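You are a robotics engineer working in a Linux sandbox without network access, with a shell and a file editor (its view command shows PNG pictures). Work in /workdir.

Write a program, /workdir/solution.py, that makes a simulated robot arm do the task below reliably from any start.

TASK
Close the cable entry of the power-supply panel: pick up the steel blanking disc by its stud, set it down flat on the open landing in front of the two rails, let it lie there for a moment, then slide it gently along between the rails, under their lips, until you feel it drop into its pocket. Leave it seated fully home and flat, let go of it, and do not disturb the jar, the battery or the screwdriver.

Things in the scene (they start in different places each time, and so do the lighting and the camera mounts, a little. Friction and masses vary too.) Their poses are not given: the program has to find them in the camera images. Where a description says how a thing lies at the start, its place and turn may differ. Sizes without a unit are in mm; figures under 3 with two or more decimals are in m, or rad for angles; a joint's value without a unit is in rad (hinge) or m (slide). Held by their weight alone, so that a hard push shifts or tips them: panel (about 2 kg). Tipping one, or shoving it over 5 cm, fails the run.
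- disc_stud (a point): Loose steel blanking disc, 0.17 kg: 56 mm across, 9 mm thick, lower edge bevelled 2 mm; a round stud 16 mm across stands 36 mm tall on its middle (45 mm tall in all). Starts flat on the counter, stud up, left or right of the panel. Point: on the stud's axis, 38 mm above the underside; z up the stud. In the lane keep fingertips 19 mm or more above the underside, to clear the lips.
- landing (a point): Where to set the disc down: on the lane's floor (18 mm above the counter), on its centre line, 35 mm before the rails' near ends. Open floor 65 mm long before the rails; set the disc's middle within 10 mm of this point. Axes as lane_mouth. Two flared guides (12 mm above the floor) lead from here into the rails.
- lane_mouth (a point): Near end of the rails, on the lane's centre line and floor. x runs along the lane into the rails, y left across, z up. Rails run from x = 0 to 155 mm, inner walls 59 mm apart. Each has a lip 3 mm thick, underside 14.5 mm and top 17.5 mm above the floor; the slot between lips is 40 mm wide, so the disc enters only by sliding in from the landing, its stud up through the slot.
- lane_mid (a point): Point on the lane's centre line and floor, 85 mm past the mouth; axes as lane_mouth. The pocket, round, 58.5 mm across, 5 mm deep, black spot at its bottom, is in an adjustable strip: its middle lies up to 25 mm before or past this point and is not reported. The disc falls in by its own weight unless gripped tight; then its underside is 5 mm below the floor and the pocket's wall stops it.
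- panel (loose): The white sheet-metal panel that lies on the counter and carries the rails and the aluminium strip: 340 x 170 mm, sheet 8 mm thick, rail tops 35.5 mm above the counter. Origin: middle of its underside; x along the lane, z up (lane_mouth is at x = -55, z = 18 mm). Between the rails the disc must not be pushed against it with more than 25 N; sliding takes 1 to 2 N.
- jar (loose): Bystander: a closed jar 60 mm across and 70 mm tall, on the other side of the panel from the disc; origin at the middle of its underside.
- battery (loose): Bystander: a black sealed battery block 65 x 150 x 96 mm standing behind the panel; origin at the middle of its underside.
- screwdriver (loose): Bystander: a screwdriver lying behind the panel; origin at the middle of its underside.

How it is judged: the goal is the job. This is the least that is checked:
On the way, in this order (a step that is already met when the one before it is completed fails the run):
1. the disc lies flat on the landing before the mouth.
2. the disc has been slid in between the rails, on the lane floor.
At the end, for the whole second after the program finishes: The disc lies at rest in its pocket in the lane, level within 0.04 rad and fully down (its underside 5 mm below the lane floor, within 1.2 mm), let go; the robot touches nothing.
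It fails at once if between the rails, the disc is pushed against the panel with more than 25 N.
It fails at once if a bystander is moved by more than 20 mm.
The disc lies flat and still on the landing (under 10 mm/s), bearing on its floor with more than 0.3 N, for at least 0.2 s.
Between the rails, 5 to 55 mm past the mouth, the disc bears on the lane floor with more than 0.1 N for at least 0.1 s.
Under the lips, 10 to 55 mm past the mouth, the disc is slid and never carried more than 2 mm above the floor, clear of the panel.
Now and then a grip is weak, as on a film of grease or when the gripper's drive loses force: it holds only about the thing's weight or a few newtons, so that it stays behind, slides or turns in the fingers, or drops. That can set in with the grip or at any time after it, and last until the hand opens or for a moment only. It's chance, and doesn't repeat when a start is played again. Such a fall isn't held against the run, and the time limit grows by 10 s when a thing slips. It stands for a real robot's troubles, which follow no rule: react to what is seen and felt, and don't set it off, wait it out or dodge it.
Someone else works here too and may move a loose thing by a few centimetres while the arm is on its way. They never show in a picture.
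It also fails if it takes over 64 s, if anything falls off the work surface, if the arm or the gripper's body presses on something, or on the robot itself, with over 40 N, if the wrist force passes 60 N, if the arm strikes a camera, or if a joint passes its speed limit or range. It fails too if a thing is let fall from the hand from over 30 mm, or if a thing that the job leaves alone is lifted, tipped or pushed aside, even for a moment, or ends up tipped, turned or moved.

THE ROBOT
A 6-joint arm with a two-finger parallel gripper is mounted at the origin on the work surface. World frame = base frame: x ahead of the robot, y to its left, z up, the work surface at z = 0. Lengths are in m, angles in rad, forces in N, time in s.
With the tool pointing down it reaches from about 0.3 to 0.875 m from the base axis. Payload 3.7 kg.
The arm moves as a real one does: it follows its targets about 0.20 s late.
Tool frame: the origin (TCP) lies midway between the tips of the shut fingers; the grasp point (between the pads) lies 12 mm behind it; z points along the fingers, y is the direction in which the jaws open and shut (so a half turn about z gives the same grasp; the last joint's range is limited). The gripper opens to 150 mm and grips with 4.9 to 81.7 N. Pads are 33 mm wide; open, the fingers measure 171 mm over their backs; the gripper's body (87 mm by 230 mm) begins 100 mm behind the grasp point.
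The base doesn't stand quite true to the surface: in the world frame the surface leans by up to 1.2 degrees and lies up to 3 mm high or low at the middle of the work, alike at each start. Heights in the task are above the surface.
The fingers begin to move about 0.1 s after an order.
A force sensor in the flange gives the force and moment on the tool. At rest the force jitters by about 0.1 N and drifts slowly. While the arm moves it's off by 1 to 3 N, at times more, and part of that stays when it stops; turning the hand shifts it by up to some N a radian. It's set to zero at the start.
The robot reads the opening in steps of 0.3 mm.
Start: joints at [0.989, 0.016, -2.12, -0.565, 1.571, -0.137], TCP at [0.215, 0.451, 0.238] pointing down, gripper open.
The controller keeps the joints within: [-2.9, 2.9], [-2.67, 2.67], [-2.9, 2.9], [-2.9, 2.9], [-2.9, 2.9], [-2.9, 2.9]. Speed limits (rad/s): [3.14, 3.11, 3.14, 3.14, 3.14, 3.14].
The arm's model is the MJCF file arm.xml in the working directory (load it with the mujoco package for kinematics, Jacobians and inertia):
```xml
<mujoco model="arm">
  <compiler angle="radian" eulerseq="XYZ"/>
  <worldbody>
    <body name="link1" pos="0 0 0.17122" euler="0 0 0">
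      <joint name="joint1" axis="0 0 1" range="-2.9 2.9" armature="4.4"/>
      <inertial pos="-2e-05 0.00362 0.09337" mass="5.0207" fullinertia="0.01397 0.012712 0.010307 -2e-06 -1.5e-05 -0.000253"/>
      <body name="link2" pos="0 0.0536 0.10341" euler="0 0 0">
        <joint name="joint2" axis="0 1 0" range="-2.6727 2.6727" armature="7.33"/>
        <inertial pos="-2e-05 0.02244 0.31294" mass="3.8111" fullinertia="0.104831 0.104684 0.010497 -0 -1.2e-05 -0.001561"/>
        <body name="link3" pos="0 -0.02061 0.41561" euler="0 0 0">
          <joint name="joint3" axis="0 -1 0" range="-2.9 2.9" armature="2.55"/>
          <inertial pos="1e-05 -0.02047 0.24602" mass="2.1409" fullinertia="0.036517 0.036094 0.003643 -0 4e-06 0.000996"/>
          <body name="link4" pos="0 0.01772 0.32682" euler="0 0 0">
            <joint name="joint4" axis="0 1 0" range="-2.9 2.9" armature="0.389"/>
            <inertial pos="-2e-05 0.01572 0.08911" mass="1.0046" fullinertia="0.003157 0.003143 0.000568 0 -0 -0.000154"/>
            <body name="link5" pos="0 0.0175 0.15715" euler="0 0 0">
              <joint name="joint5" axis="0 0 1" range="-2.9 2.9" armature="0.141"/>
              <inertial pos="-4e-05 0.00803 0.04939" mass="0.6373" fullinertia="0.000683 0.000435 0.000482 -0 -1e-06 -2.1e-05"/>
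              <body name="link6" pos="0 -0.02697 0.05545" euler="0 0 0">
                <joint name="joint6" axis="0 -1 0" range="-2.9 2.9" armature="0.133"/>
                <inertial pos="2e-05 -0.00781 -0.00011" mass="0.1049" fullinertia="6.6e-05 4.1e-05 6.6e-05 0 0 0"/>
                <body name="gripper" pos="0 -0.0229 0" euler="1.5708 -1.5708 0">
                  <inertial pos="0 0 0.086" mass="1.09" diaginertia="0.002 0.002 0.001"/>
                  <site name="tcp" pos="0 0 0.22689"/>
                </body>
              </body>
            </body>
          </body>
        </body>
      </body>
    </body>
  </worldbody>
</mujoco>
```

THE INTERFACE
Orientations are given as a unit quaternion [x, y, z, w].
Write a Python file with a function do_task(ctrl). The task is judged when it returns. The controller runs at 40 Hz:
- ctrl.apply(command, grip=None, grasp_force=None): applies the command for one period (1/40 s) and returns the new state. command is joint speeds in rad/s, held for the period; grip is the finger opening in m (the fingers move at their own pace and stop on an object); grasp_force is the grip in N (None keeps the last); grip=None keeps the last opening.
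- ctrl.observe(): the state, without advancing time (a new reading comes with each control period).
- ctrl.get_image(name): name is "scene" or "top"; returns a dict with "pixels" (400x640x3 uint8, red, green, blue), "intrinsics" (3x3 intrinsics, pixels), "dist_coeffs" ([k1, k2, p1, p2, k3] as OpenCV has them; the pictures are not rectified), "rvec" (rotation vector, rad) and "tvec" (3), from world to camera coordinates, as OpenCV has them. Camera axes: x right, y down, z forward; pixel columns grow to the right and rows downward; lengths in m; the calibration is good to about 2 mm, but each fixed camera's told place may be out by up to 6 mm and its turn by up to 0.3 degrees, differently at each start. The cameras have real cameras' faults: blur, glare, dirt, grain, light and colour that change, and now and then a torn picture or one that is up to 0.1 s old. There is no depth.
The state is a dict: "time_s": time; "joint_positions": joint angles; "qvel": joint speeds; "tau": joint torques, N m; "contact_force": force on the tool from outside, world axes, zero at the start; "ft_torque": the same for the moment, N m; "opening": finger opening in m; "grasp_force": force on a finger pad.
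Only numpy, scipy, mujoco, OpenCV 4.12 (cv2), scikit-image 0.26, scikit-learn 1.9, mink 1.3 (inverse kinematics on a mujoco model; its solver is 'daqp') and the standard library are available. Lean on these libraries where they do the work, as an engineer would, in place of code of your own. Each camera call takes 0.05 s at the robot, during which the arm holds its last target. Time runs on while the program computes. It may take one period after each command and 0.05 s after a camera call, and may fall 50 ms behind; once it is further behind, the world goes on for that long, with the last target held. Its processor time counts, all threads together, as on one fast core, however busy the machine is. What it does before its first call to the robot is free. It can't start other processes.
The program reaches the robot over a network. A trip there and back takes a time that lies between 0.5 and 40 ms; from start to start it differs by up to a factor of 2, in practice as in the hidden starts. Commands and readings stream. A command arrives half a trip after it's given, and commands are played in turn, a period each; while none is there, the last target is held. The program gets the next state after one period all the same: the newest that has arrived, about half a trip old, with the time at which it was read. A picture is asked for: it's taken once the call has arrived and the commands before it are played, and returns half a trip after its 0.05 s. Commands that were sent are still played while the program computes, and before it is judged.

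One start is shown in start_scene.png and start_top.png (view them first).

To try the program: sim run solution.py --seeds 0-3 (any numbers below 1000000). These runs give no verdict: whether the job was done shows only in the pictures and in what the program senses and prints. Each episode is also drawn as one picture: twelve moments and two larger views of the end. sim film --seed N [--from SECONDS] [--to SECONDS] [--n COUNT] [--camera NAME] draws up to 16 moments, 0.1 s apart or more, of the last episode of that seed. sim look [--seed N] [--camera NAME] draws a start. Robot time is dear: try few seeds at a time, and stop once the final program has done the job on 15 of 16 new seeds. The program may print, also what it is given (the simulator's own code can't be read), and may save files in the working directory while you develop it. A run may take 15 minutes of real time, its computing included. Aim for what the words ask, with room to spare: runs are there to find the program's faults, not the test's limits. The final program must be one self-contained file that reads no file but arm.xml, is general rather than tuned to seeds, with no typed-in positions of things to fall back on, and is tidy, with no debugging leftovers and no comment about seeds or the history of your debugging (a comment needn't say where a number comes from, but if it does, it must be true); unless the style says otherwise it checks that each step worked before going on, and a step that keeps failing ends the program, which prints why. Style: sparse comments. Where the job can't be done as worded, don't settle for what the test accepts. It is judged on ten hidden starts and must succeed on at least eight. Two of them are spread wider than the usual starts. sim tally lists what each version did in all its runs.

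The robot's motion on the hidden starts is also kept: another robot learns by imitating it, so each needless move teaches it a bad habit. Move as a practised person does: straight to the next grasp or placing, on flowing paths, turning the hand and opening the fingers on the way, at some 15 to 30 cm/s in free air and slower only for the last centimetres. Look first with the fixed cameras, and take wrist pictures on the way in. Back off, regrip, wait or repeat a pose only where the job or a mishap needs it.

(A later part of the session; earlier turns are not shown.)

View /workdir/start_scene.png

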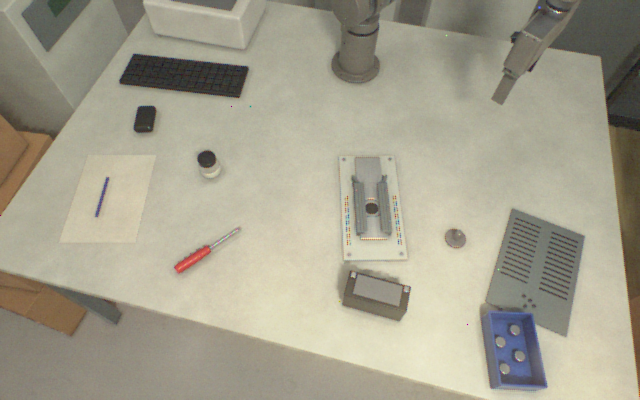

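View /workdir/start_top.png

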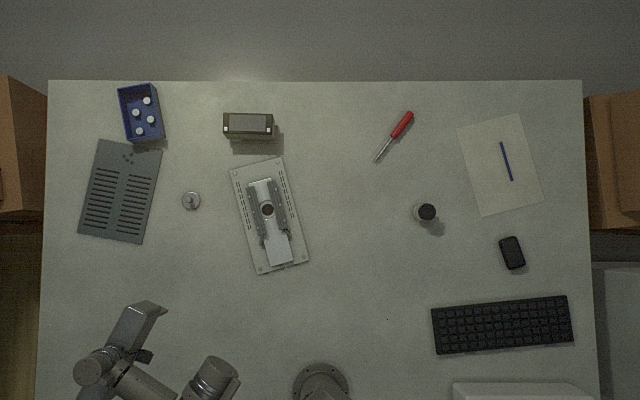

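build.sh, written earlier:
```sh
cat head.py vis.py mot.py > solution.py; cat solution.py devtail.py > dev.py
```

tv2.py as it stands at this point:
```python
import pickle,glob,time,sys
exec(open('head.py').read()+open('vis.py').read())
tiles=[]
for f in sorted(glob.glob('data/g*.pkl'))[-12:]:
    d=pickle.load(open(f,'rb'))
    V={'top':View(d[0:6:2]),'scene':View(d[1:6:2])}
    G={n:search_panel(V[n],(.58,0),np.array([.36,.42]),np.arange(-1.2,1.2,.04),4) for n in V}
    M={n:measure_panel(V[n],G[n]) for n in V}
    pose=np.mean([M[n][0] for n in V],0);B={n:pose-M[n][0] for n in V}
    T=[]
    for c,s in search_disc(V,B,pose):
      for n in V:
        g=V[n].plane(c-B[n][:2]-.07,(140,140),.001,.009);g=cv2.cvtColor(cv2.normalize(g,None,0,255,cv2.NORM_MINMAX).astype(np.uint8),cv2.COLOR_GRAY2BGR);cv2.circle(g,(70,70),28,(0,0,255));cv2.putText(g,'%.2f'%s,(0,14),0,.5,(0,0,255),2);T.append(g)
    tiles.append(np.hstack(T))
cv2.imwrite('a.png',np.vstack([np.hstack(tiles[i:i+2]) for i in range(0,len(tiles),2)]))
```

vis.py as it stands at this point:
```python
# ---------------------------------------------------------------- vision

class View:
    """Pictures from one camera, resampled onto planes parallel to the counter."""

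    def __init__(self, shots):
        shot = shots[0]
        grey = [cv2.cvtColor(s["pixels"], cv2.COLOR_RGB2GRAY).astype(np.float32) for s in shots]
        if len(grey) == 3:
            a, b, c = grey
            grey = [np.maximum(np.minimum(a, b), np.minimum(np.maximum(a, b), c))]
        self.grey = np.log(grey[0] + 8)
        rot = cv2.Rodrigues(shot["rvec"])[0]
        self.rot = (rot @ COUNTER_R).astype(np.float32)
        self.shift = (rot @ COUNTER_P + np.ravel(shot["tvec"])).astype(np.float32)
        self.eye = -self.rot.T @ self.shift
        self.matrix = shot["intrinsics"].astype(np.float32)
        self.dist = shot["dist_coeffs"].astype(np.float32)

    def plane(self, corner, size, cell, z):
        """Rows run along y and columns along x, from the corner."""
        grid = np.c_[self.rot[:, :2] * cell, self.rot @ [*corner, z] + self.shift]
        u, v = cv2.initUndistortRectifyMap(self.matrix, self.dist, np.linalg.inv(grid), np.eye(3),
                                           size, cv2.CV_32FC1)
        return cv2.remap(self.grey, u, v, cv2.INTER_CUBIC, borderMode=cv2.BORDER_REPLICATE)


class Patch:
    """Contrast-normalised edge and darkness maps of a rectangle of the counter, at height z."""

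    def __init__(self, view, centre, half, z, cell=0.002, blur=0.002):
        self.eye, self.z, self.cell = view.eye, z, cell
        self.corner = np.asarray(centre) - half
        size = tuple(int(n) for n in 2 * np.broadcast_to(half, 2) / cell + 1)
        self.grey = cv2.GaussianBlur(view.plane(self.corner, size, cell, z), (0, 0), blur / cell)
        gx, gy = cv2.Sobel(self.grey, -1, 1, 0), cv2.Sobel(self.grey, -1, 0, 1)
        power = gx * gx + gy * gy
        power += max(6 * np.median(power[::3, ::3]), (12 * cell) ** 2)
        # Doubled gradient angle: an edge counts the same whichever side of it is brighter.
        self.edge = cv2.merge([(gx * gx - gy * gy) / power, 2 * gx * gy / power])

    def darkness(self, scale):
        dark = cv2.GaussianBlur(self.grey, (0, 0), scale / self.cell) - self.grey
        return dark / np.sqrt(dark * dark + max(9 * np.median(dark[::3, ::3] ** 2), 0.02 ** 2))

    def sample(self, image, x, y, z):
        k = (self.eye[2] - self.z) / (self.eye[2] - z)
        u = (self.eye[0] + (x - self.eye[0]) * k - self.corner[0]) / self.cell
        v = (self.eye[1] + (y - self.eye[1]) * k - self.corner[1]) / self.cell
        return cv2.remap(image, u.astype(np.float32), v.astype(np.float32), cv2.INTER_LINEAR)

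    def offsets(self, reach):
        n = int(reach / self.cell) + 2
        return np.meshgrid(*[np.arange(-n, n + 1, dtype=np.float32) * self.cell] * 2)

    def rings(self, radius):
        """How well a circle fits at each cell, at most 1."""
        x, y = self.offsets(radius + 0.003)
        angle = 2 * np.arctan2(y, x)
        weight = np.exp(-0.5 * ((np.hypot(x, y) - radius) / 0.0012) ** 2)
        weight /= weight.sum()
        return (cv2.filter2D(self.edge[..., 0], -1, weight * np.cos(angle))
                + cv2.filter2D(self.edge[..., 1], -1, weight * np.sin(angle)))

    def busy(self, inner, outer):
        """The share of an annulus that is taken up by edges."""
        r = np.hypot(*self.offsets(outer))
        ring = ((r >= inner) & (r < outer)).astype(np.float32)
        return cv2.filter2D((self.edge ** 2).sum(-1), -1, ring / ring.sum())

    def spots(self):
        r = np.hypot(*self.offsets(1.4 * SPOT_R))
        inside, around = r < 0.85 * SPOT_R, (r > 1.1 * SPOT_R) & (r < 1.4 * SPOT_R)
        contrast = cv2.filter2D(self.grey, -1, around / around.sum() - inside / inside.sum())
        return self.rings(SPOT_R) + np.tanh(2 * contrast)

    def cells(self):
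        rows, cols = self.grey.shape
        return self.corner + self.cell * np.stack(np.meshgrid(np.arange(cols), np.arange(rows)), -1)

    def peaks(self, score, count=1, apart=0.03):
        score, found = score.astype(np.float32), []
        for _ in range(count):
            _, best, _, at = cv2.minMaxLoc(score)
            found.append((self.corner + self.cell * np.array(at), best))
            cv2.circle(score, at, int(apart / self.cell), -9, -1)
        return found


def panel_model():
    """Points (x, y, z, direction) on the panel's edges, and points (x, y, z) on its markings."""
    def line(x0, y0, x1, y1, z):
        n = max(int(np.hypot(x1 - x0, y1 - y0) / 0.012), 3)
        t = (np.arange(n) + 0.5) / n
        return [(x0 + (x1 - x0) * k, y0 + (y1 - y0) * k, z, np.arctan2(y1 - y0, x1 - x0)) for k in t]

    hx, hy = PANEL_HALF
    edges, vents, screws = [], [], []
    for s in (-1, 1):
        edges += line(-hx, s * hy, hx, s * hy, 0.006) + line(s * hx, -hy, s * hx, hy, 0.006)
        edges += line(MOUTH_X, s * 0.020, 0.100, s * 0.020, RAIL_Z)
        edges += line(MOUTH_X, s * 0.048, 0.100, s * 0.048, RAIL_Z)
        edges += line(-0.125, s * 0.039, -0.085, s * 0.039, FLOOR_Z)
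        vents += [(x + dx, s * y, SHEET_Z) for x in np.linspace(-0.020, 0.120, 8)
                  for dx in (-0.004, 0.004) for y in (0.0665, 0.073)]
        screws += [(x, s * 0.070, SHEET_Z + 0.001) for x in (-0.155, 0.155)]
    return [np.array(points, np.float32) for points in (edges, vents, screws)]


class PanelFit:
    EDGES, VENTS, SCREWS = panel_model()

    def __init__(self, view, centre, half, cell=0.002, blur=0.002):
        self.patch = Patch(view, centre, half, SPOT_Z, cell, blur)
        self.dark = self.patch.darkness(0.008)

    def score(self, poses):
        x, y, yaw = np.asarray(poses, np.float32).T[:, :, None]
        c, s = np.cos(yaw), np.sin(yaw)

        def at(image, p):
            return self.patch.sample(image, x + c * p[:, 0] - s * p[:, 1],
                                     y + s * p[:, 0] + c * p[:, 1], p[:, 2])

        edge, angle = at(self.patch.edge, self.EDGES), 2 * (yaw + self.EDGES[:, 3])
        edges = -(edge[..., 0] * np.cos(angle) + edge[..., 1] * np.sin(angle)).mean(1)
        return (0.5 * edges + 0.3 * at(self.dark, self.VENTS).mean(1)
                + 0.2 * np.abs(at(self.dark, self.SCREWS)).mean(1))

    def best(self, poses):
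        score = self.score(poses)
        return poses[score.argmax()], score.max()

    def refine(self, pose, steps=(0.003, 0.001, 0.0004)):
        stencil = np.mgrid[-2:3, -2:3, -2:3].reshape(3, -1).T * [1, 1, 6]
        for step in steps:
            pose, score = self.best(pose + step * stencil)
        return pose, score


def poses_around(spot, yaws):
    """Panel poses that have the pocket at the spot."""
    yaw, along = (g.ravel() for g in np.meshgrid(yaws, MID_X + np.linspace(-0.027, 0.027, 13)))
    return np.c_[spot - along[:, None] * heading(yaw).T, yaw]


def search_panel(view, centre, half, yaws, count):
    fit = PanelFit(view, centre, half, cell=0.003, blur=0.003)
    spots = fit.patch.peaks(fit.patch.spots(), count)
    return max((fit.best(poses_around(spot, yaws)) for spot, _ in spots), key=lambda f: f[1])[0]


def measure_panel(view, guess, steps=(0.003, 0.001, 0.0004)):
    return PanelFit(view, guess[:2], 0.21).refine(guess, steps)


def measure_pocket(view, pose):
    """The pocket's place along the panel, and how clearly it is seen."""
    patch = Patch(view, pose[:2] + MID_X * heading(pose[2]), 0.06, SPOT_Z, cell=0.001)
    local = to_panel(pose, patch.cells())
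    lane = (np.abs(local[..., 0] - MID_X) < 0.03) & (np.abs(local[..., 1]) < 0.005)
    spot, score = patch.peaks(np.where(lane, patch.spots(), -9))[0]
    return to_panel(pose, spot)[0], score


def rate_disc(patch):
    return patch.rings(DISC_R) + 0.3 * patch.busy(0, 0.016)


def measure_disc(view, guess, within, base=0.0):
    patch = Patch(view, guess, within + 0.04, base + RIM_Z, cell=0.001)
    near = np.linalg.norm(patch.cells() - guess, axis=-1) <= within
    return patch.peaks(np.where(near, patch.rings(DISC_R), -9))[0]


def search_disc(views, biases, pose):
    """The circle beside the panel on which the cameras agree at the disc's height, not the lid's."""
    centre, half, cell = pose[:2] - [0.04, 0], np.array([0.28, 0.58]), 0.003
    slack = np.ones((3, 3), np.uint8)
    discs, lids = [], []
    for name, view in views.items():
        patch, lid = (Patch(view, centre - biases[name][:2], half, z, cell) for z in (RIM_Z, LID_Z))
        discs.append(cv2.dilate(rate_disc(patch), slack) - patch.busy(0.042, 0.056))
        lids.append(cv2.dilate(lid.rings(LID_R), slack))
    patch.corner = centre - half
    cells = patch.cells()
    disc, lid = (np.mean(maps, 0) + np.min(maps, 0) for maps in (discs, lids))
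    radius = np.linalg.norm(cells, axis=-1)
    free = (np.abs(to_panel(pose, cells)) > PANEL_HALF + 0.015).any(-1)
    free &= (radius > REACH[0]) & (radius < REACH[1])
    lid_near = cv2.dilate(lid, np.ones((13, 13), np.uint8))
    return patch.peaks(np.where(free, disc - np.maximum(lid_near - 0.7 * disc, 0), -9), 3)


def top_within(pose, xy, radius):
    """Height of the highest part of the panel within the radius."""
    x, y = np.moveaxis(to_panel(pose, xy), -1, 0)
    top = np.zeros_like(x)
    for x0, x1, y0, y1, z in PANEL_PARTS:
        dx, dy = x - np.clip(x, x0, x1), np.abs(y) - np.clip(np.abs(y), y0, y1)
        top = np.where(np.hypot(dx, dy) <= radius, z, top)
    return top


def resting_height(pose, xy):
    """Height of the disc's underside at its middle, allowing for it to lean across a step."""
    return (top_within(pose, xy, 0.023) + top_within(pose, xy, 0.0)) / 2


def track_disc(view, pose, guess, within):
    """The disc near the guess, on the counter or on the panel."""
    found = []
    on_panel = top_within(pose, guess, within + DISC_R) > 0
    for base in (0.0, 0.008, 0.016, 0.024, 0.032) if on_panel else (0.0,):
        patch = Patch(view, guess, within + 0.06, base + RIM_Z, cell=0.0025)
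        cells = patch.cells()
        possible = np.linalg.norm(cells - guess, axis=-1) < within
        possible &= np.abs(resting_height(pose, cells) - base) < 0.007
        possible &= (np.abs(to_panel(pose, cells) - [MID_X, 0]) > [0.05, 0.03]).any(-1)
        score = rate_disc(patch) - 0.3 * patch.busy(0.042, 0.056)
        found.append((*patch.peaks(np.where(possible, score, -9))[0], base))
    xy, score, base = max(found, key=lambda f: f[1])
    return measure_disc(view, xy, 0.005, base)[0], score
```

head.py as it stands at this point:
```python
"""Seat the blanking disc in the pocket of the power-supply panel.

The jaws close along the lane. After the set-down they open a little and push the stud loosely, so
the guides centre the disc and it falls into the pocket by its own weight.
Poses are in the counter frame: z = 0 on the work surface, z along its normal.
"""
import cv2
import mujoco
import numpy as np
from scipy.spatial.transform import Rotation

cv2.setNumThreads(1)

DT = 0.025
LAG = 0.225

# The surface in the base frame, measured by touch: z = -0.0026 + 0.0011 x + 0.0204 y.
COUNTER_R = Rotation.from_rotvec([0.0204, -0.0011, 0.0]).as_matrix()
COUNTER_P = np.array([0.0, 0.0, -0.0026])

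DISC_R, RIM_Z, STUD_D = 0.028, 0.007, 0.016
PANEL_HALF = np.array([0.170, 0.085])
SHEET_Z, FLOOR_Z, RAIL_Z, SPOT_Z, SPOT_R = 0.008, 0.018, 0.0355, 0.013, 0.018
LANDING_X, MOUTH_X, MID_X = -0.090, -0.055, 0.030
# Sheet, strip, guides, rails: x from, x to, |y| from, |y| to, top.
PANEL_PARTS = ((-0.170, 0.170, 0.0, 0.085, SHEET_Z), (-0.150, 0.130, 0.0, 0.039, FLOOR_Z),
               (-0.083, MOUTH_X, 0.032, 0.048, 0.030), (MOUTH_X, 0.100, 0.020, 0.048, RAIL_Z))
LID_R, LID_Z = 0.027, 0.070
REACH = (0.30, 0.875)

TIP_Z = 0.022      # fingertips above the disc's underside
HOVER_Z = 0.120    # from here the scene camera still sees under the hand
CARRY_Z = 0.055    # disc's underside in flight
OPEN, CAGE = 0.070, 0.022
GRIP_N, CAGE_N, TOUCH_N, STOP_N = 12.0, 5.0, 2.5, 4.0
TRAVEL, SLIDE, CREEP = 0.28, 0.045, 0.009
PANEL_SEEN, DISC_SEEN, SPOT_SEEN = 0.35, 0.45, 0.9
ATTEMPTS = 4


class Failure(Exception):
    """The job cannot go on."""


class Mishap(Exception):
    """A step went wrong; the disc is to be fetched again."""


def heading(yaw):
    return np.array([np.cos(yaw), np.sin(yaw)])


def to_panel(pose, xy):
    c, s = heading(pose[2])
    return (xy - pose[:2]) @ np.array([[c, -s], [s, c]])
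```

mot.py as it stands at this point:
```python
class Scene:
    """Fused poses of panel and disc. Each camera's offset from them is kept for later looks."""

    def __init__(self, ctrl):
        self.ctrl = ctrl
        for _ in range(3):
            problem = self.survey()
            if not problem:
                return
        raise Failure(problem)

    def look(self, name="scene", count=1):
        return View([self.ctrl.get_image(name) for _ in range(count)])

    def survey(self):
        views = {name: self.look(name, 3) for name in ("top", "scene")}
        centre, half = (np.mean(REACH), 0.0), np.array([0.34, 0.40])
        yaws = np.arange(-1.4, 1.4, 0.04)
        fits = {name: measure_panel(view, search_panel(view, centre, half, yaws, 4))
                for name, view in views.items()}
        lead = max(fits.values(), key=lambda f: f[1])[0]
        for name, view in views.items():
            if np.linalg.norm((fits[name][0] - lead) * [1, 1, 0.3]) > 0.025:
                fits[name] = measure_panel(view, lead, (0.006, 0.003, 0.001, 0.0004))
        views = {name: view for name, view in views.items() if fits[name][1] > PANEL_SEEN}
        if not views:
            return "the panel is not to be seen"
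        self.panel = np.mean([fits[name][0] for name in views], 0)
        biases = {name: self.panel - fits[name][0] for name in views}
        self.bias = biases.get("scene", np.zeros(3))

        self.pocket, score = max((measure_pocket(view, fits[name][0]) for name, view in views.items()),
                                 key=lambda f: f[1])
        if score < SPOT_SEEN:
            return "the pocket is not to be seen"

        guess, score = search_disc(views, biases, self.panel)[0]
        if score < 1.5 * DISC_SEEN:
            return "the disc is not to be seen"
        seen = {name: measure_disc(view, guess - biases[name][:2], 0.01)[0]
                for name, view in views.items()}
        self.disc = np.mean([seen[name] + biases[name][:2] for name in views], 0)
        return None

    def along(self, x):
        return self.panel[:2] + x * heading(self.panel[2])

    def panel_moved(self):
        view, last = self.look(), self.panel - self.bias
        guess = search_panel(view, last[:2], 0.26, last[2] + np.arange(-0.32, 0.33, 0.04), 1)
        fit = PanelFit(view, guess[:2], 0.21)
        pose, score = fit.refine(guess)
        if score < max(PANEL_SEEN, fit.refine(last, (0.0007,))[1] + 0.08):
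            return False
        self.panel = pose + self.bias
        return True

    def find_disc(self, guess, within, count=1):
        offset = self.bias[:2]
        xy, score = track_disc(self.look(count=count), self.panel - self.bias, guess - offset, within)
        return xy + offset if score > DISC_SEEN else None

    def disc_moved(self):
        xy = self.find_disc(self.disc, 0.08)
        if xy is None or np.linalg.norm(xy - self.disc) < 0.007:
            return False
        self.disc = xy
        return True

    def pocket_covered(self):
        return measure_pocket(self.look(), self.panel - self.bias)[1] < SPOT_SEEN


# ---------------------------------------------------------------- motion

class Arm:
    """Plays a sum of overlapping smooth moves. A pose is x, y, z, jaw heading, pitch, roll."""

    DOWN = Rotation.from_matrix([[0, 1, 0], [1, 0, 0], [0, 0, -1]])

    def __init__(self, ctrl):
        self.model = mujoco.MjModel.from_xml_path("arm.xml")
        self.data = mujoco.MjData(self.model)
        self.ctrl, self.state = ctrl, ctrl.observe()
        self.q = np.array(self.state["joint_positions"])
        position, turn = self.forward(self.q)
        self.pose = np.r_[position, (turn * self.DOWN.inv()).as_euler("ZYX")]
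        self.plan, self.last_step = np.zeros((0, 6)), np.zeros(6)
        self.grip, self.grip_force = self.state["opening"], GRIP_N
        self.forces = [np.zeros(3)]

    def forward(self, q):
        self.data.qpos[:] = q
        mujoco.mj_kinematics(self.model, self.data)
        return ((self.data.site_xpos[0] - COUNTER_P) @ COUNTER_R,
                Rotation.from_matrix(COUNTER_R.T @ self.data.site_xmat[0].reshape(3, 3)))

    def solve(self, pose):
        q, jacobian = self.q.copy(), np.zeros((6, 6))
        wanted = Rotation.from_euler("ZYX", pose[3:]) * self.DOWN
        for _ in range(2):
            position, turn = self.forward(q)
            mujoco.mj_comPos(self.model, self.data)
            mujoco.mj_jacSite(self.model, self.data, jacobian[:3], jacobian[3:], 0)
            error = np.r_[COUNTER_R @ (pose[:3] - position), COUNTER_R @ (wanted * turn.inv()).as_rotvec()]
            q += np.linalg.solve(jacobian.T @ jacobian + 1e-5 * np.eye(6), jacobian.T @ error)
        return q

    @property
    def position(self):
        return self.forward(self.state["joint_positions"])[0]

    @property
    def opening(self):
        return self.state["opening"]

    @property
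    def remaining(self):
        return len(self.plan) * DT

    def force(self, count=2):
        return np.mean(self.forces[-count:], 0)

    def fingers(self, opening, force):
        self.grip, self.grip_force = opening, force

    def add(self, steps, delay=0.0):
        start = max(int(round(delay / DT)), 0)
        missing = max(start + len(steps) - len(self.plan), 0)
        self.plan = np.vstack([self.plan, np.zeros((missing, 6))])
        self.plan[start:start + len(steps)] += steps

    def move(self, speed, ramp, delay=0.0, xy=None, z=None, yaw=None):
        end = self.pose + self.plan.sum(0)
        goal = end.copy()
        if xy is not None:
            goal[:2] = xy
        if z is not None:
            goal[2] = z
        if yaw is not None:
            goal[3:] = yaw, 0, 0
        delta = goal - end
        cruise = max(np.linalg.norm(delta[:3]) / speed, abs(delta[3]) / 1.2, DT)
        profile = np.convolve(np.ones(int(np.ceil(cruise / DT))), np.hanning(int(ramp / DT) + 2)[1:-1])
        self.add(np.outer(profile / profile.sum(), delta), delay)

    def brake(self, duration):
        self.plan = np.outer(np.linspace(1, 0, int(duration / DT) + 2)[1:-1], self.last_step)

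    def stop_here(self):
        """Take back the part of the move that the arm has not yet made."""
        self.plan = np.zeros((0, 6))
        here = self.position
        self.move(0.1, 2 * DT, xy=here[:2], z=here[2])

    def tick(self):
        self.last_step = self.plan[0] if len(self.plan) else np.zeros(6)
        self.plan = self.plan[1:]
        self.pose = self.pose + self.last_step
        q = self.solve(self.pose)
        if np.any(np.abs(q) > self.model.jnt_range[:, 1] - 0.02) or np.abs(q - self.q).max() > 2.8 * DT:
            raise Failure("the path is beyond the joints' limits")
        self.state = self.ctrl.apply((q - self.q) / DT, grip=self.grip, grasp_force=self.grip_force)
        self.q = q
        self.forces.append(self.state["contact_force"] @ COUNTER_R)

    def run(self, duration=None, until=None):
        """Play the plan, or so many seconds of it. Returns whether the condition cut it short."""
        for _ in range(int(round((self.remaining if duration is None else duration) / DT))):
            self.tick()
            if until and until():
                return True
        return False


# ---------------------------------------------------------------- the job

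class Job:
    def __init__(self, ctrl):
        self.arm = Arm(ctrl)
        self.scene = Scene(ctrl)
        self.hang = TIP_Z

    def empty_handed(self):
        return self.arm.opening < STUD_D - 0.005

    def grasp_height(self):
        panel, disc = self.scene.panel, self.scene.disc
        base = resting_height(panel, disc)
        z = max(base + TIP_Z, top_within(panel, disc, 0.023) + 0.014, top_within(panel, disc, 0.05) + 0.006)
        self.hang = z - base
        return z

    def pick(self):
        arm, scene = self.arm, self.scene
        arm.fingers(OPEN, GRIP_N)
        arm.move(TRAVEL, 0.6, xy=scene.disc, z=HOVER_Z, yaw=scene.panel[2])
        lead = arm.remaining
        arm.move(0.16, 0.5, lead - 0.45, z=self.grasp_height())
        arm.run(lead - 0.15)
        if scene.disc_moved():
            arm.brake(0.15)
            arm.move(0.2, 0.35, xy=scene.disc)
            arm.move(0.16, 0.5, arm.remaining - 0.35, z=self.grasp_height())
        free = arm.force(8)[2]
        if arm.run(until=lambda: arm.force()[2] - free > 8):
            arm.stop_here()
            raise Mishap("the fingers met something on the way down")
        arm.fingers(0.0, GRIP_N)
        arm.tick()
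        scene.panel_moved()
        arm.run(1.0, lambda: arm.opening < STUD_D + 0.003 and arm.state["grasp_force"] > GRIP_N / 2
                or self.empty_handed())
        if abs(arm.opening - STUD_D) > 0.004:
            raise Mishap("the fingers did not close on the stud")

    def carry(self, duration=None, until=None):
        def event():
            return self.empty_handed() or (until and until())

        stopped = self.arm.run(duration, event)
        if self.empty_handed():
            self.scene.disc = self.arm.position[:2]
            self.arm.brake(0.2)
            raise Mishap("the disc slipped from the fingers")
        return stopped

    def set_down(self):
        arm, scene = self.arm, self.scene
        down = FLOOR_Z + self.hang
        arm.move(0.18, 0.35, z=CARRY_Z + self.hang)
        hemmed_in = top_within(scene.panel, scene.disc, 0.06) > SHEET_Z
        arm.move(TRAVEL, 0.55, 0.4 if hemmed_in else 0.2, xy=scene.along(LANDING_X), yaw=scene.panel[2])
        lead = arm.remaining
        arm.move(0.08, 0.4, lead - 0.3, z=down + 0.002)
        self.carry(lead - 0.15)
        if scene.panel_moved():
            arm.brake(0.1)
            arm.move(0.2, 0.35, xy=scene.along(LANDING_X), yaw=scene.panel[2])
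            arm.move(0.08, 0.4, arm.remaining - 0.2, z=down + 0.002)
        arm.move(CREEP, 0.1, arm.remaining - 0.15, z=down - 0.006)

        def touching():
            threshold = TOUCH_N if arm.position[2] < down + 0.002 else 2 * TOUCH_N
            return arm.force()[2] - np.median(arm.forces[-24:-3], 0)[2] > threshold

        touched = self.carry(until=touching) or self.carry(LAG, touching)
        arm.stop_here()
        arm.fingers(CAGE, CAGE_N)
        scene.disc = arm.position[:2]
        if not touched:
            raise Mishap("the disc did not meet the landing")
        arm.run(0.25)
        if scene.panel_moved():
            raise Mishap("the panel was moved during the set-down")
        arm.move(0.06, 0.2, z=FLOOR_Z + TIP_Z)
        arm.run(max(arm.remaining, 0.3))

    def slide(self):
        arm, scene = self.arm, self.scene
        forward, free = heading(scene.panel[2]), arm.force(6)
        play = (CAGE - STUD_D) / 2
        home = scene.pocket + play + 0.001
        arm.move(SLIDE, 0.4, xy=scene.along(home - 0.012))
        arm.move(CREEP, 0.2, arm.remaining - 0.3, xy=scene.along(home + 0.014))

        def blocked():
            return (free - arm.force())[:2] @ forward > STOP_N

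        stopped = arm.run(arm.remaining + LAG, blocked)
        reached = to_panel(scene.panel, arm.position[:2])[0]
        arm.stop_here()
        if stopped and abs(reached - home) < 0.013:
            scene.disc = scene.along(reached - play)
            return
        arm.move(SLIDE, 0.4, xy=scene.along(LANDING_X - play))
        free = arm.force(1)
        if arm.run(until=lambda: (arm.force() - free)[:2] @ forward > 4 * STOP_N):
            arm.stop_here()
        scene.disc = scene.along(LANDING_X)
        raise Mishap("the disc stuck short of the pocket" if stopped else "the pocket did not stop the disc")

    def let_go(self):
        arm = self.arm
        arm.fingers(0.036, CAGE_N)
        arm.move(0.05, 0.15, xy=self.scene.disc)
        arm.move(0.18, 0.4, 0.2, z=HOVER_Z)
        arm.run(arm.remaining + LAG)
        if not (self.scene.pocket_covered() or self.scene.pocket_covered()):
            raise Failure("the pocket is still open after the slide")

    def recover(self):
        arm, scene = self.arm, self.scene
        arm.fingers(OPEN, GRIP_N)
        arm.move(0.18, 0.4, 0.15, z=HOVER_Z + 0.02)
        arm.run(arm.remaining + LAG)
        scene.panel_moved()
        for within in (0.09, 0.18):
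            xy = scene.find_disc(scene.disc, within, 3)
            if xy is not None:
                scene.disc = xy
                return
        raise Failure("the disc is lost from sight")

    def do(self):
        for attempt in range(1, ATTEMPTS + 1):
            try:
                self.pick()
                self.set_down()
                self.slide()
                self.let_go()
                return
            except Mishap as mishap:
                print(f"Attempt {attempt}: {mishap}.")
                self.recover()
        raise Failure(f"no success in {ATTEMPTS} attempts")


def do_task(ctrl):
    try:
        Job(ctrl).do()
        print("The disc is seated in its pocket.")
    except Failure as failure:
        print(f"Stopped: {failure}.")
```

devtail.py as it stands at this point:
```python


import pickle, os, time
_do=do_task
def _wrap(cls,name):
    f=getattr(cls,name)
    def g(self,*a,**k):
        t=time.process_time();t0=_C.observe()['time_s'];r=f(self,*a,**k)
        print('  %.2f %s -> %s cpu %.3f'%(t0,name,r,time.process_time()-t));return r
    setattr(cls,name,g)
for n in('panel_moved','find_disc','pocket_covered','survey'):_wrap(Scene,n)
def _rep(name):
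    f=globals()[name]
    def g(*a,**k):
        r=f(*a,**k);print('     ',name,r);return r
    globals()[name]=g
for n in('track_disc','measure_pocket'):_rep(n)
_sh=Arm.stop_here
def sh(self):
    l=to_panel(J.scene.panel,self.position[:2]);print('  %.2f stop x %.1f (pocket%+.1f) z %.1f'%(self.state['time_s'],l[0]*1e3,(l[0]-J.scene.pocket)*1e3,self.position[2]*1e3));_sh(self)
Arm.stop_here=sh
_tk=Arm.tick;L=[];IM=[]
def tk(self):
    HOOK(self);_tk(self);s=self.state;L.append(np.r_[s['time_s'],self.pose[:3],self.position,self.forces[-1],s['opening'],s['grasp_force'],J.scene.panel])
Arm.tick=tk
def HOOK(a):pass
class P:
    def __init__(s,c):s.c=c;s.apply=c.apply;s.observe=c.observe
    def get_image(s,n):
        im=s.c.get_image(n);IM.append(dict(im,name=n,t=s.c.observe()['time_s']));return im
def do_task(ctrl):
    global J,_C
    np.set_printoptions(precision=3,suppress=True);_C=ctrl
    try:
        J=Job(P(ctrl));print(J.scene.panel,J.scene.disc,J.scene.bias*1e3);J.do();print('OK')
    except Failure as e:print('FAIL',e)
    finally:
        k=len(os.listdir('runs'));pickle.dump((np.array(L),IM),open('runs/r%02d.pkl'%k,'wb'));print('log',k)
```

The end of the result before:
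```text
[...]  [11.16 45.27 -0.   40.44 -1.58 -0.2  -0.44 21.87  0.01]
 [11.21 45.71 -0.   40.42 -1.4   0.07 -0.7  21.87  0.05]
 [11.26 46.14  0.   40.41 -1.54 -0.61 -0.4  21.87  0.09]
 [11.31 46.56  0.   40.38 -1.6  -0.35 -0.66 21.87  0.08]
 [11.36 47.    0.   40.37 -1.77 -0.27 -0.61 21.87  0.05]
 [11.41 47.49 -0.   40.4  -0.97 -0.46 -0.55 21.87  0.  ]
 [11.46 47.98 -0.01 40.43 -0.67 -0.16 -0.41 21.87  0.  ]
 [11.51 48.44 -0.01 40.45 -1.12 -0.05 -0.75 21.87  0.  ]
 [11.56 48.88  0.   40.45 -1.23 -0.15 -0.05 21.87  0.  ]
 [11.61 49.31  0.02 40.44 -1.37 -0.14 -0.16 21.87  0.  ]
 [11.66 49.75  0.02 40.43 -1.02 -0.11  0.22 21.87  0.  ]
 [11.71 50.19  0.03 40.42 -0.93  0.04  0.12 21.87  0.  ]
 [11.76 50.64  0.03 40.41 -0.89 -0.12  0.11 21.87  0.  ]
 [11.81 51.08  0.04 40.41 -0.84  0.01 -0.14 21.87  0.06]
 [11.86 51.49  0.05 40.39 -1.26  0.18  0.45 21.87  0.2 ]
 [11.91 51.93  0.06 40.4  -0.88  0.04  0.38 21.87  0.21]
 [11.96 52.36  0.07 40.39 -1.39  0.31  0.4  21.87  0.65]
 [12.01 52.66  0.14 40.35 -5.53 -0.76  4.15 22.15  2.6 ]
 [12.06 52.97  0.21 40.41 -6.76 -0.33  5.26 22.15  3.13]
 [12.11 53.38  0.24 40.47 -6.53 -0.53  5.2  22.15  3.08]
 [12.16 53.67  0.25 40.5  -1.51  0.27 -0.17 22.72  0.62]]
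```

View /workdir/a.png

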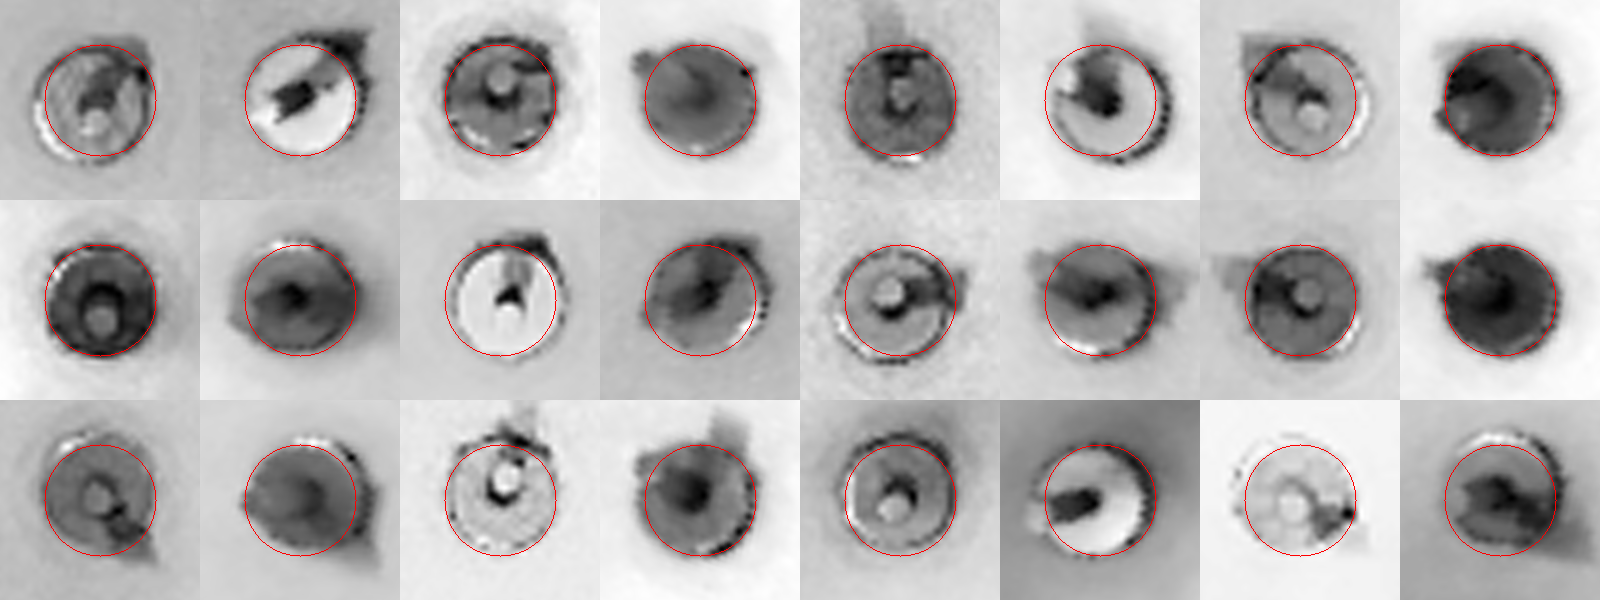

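```bash
cd /workdir; cat > td.py <<'E'
import pickle,glob,time,sys,itertools
exec(open('head.py').read()+open('vis.py').read())
np.set_printoptions(suppress=True,precision=2,linewidth=200)
S=[]
for f in sorted(glob.glob('data/g*.pkl')):
    d=pickle.load(open(f,'rb'))
    V={'top':View(d[0:6:2]),'scene':View(d[1:6:2])}
    M={n:measure_panel(V[n],search_panel(V[n],(.58,0),np.array([.36,.42]),np.arange(-1.2,1.2,.04),4)) for n in V}
    pose=np.mean([M[n][0] for n in V],0);B={n:pose-M[n][0] for n in V}
    S.append((V,B,search_disc(V,B,pose)[0][0]))
def fine(view,g,blur,pct,w,ws,R):
    tot=0
    for z,r,wt,ww in((RIM_Z,R,1,w),(.045,.008,ws,.0012)):
        p=Patch(view,g,.05,z,.001,blur);gx,gy=cv2.Sobel(p.grey,-1,1,0),cv2.Sobel(p.grey,-1,0,1);pw=gx*gx+gy*gy;pw+=np.percentile(pw,pct)
        x,y=p.offsets(r+.005);a=2*np.arctan2(y,x);k=np.exp(-.5*((np.hypot(x,y)-r)/ww)**2);k/=k.sum()
        tot=tot+wt*(cv2.filter2D((gx*gx-gy*gy)/pw,-1,k*np.cos(a))+cv2.filter2D(2*gx*gy/pw,-1,k*np.sin(a)))
    return p.peaks(np.where(np.linalg.norm(p.cells()-g,axis=-1)<.011,tot,-9))[0][0]
res=[]
for c in itertools.product((.001,.002),(60,80,92),(.0012,.002,.003),(0,.2,.4),(.028,.029)):
    e=np.array([np.subtract(*[fine(V[n],g-B[n][:2],*c)+B[n][:2] for n in V]) for V,B,g in S])*1e3
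    res.append((np.sqrt((e**2).mean()),c,e.mean(0),e.std(0),np.abs(e).max()))
for r in sorted(res,key=lambda r:r[0])[:14]:print(r)
c=sorted(res,key=lambda r:r[0])[0][1];tiles=[]
for V,B,g in S:
    T=[]
    for n in V:
        g2=V[n].plane(fine(V[n],g-B[n][:2],*c)-.05,(200,200),.0005,.007);g2=cv2.cvtColor(cv2.normalize(g2,None,0,255,cv2.NORM_MINMAX).astype(np.uint8),cv2.COLOR_GRAY2BGR);cv2.circle(g2,(100,100),56,(0,0,255));T.append(g2)
    tiles.append(np.hstack(T))
cv2.imwrite('a.png',np.vstack([np.hstack(tiles[i:i+4]) for i in range(0,12,4)]))
E
python td.py
```

View /workdir/a.png

```text
(np.float64(2.254624876411449), (0.001, 80, 0.003, 0.4, 0.028), array([-1.42, -0.25]), array([2.29, 1.69]), np.float64(4.0000000000000036))
(np.float64(2.318404623873928), (0.001, 80, 0.003, 0.4, 0.029), array([-1.58, -0.33]), array([2.36, 1.6 ]), np.float64(4.0000000000000036))
(np.float64(2.3804761428476184), (0.001, 80, 0.003, 0.2, 0.028), array([-1.75, -0.42]), array([2.09, 1.93]), np.float64(5.000000000000004))
(np.float64(2.3804761428476184), (0.001, 92, 0.003, 0.4, 0.029), array([-1.5, -0.5]), array([2.6 , 1.44]), np.float64(5.000000000000004))
(np.float64(2.3892118644719105), (0.001, 60, 0.003, 0.2, 0.028), array([-1.42,  0.  ]), array([2.43, 1.87]), np.float64(5.000000000000004))
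(np.float64(2.4238399287081664), (0.001, 60, 0.003, 0.2, 0.029), array([-1.58, -0.17]), array([2.36, 1.91]), np.float64(4.0000000000000036))
(np.float64(2.4748737341529186), (0.001, 60, 0.003, 0.4, 0.028), array([-1.42, -0.17]), array([2.53, 1.95]), np.float64(4.0000000000000036))
(np.float64(2.5083194905487374), (0.001, 92, 0.003, 0.4, 0.028), array([-1.5 , -0.25]), array([2.66, 1.79]), np.float64(5.000000000000004))
(np.float64(2.5248762345905216), (0.001, 80, 0.003, 0.2, 0.029), array([-2.08, -0.5 ]), array([2.43, 1.5 ]), np.float64(5.000000000000004))
(np.float64(2.55766820887047), (0.001, 80, 0.002, 0.4, 0.028), array([-1.17, -0.25]), array([2.85, 1.88]), np.float64(5.000000000000004))
(np.float64(2.5980762113533182), (0.001, 92, 0.002, 0.4, 0.028), array([-1.58, -0.58]), array([2.63, 1.93]), np.float64(5.000000000000004))
(np.float64(2.6140645235596893), (0.001, 60, 0.002, 0.4, 0.028), array([-0.25,  0.08]), array([2.98, 2.18]), np.float64(5.000000000000004))
(np.float64(2.6140645235596893), (0.001, 60, 0.003, 0.4, 0.029), array([-1.5 , -0.33]), array([2.69, 2.01]), np.float64(5.000000000000004))
(np.float64(2.6140645235596893), (0.001, 92, 0.003, 0.2, 0.028), array([-1.83, -0.5 ]), array([2.48, 1.98]), np.float64(5.000000000000004))
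```

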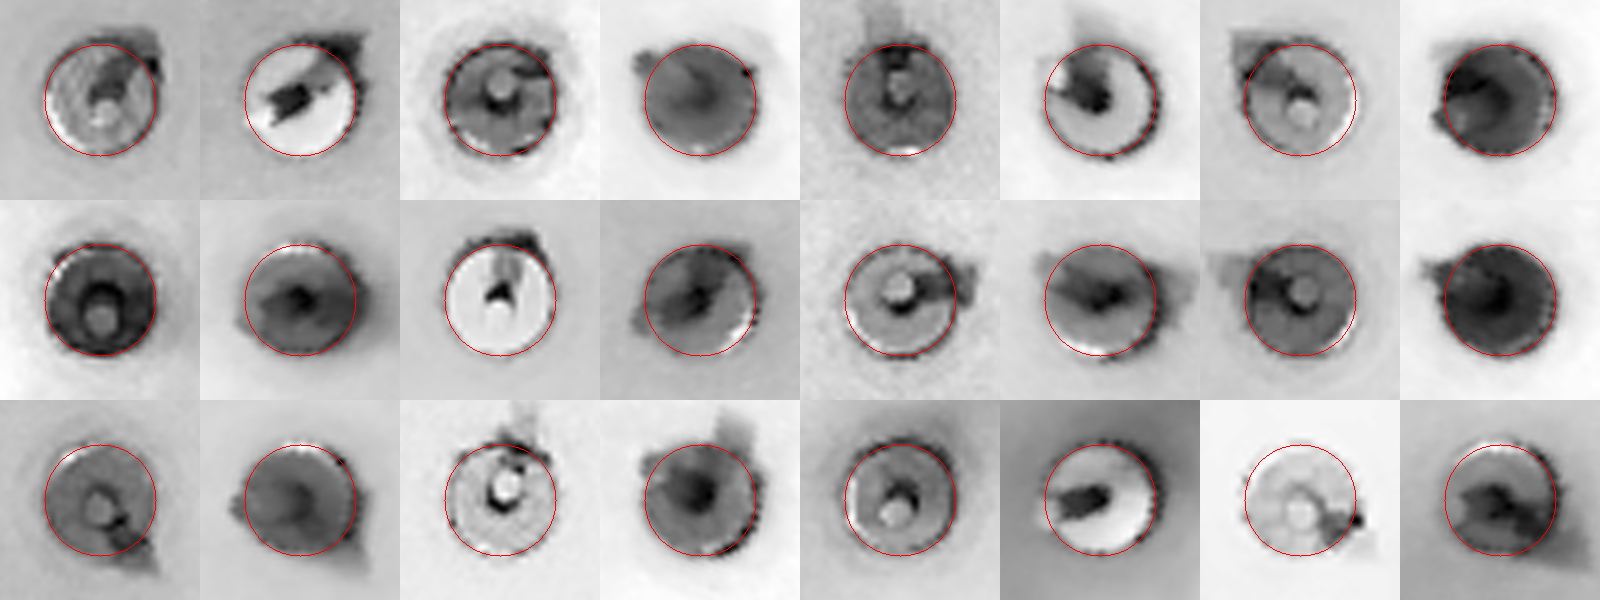

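```bash
cd /workdir; python - <<'E'
s=open('vis.py').read()
s=s.replace("cell=0.002, blur=0.002):\n        self.eye","cell=0.002, blur=0.002, strong_only=False):\n        self.eye")
s=s.replace("        power += max(6 * np.median(power[::3, ::3]), (12 * cell) ** 2)\n","""        if strong_only:
            power += np.percentile(power, 80) + 1e-6
        else:
            power += max(6 * np.median(power[::3, ::3]), (12 * cell) ** 2)
""")
s=s.replace("def rings(self, radius):","def rings(self, radius, width=0.0012):").replace("self.offsets(radius + 0.003)","self.offsets(radius + 2 * width)").replace("radius) / 0.0012) ** 2)","radius) / width) ** 2)")
a=s.index("def measure_disc");b=s.index("def search_disc")
s=s[:a]+'''def measure_disc(view, guess, base=0.0):
    rim, stud = (Patch(view, guess, 0.05, base + z, 0.001, 0.001, strong_only=True)
                 for z in (RIM_Z, STUD_TOP))
    score = rim.rings(DISC_R, 0.003) + 0.35 * stud.rings(STUD_D / 2)
    near = np.linalg.norm(rim.cells() - guess, axis=-1) < 0.011
    return rim.peaks(np.where(near, score, -9))[0][0]


'''+s[b:]
s=s.replace("measure_disc(view, xy, 0.005, base)[0]","measure_disc(view, xy, base)")
s=s.replace("0.7 * disc, 0), -9), 3)","0.7 * disc, 0), -9))[0]")
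s=s.replace("return patch.rings(DISC_R) + 0.3","return patch.rings(DISC_R, 0.0016) + 0.3")
open('vis.py','w').write(s)
s=open('head.py').read()
s=s.replace("DISC_R, RIM_Z, STUD_D = 0.028, 0.007, 0.016","DISC_R, RIM_Z, STUD_D, STUD_TOP = 0.028, 0.007, 0.016, 0.045")
s=s.replace("TOUCH_N, STOP_N = 12.0, 5.0, 2.5, 4.0","TOUCH_N, STOP_N = 12.0, 5.0, 2.5, 3.5").replace("0.045, 0.009\n","0.045, 0.010\n")
open('head.py','w').write(s)
s=open('mot.py').read()
s=s.replace("search_disc(views, biases, self.panel)[0]","search_disc(views, biases, self.panel)")
a=s.index("        seen = {name: measure_disc");b=s.index("        return None\n\n    def along")
s=s[:a]+'''        self.disc = np.mean([measure_disc(view, guess - biases[name][:2]) + biases[name][:2]
                             for name, view in views.items()], 0)
'''+s[b:]
s=s.replace('''            return (free - arm.force())[:2] @ forward > STOP_N
''','''            # The pad reading, a mean over both pads, is far quieter than the wrist's.
            push = 2 * arm.state["grasp_force"]
            return push > STOP_N or (free - arm.force())[:2] @ forward > 2 * STOP_N
''')
s=s.replace('''        self.hang = z - base
        return z
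''','''        return z
''').replace("        base = resting_height(panel, disc)\n        z = max(base + TIP_Z, top_within(panel, disc, 0.023) + 0.014, top_within(panel, disc, 0.05) + 0.006)\n        return z\n","""        return max(resting_height(panel, disc) + TIP_Z, top_within(panel, disc, 0.023) + 0.014,
                   top_within(panel, disc, 0.05) + 0.006)
""")
s=s.replace('''        scene.panel_moved()
        arm.run(1.0''','''        base = resting_height(scene.panel, scene.disc)
        scene.panel_moved()
        arm.run(1.0''').replace('''close on the stud")
''','''close on the stud")
        self.hang = arm.position[2] - base
''')
open('mot.py','w').write(s)
s=open('devtail.py').read()
s=s.replace("('track_disc','measure_pocket')","('track_disc','measure_pocket','search_disc','measure_panel')")
open('devtail.py','w').write(s)
E
sh build.sh; sim run dev.py --seeds 1-4 | sed 's/np.float..//g;s/array//g'
```

```text
seed 1: ran (15.22 s, 0.13 s of it while the program computed)
  peaks (forces smoothed over 0.04 s; joint_speed as a share of its limit): {'wrist_N': 9.36, 'joint_speed': 0.34}
  printed:
          measure_panel (([0.646, 0.061, 0.358]), (0.85796785))
          measure_panel (([0.654, 0.051, 0.359]), (0.77609086))
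          measure_pocket ((0.020169235455177688), 1.7225775718688965)
          measure_pocket ((0.020519677379546644), 1.6182923316955566)
          search_disc (([ 0.465, -0.329]), 1.5225443840026855)
      0.00 survey -> None cpu 0.296
    [0.65  0.056 0.358] [ 0.464 -0.326] [-4.   4.9 -0.6]
          track_disc (([ 0.47 , -0.329]), 1.0245435237884521)
      3.84 find_disc -> [ 0.466 -0.324] cpu 0.029
      4.72 panel_moved -> False cpu 0.022
      7.08 panel_moved -> False cpu 0.023
      8.22 stop x -89.3 (pocket-109.5) z 40.9
      8.47 panel_moved -> False cpu 0.020
      12.61 stop x 23.7 (pocket+3.5) z 40.4
          measure_pocket ((0.03269182280408676), 0.2491784393787384)
      13.86 pocket_covered -> True cpu 0.016
    OK
    log 2
seed 2: ran (15.31 s, 0.12 s of it while the program computed)
  peaks (forces smoothed over 0.04 s; joint_speed as a share of its limit): {'wrist_N': 9.59, 'joint_speed': 0.25}; upsets: ['disc was moved 19 mm at 3.2 s']
  printed:
          measure_panel (([ 0.578,  0.065, -0.327]), (0.8992784))
          measure_panel (([ 0.57 ,  0.07 , -0.326]), (0.8299467))
          measure_pocket ((0.03537751545778658), 1.8251991271972656)
          measure_pocket ((0.03475009260574081), 1.6166973114013672)
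          search_disc (([ 0.521, -0.245]), 1.6837259531021118)
      0.00 survey -> None cpu 0.265
    [ 0.574  0.068 -0.327] [ 0.52  -0.243] [ 4.  -2.5 -0.6]
          track_disc (([ 0.533, -0.248]), 0.9414315819740295)
      3.62 find_disc -> [ 0.537 -0.25 ] cpu 0.025
      4.72 panel_moved -> False cpu 0.022
      7.03 panel_moved -> False cpu 0.027
      8.14 stop x -89.5 (pocket-124.8) z 40.9
      8.39 panel_moved -> False cpu 0.025
      12.70 stop x 37.3 (pocket+1.9) z 40.3
          measure_pocket ((0.03792577960053889), 0.3648139536380768)
      13.95 pocket_covered -> True cpu 0.012
    OK
    log 4
seed 3: ran (13.72 s, 0.17 s of it while the program computed)
  peaks (forces smoothed over 0.04 s; joint_speed as a share of its limit): {'wrist_N': 8.98, 'joint_speed': 0.29}; upsets: ['disc was moved 25 mm at 1.3 s']
  printed:
          measure_panel (([ 0.57 , -0.061,  0.063]), (0.82197946))
          measure_panel (([ 0.57 , -0.056,  0.066]), (0.82380617))
          measure_pocket ((0.00891560969066887), 1.7838315963745117)
          measure_pocket ((0.00991191224968432), 1.690295696258545)
          search_disc (([0.49 , 0.355]), 1.7992730140686035)
      0.00 survey -> None cpu 0.264
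    [ 0.57  -0.058  0.064] [0.493 0.359] [ 0.  -2.3 -1.2]
          track_disc (([0.482, 0.382]), 1.0058174133300781)
      2.04 find_disc -> [0.482 0.379] cpu 0.024
      3.18 panel_moved -> False cpu 0.023
      5.80 panel_moved -> False cpu 0.021
      6.91 stop x -89.4 (pocket-98.3) z 41.0
      7.16 panel_moved -> False cpu 0.022
      11.12 stop x 13.0 (pocket+4.1) z 40.3
          measure_pocket ((0.0006690585858769712), 0.35627198219299316)
      12.37 pocket_covered -> True cpu 0.010
    OK
    log 1
seed 4: ran (14.27 s, 0.08 s of it while the program computed)
  peaks (forces smoothed over 0.04 s; joint_speed as a share of its limit): {'wrist_N': 8.04, 'joint_speed': 0.16}
  printed:
          measure_panel (([ 0.658,  0.02 , -0.34 ]), (0.8451086))
          measure_panel (([ 0.658,  0.021, -0.328]), (0.7537941))
          measure_pocket ((0.035380834311009426), 1.7757127285003662)
          measure_pocket ((0.03570038484564147), 1.3763389587402344)
          search_disc (([0.491, 0.428]), 1.4699920415878296)
      0.00 survey -> None cpu 0.194
    [ 0.658  0.021 -0.334] [0.487 0.428] [-0.164 -0.508 -6.   ]
          track_disc (([0.488, 0.43 ]), 0.8736069202423096)
      1.88 find_disc -> [0.487 0.43 ] cpu 0.018
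      2.77 panel_moved -> False cpu 0.025
      5.21 panel_moved -> False cpu 0.025
      6.35 stop x -89.4 (pocket-124.8) z 41.1
      6.60 panel_moved -> False cpu 0.023
      11.66 stop x 44.9 (pocket+9.5) z 40.3
          measure_pocket ((0.04486447914964158), 0.4017159938812256)
      12.91 pocket_covered -> True cpu 0.013
    OK
    log 3
seed 1 drawn, picture: /workdir/pics/film_18_1.png
seed 2 drawn, picture: /workdir/pics/film_18_2.png
seed 3 drawn, picture: /workdir/pics/film_18_3.png
seed 4 drawn, picture: /workdir/pics/film_18_4.png
4 run
```

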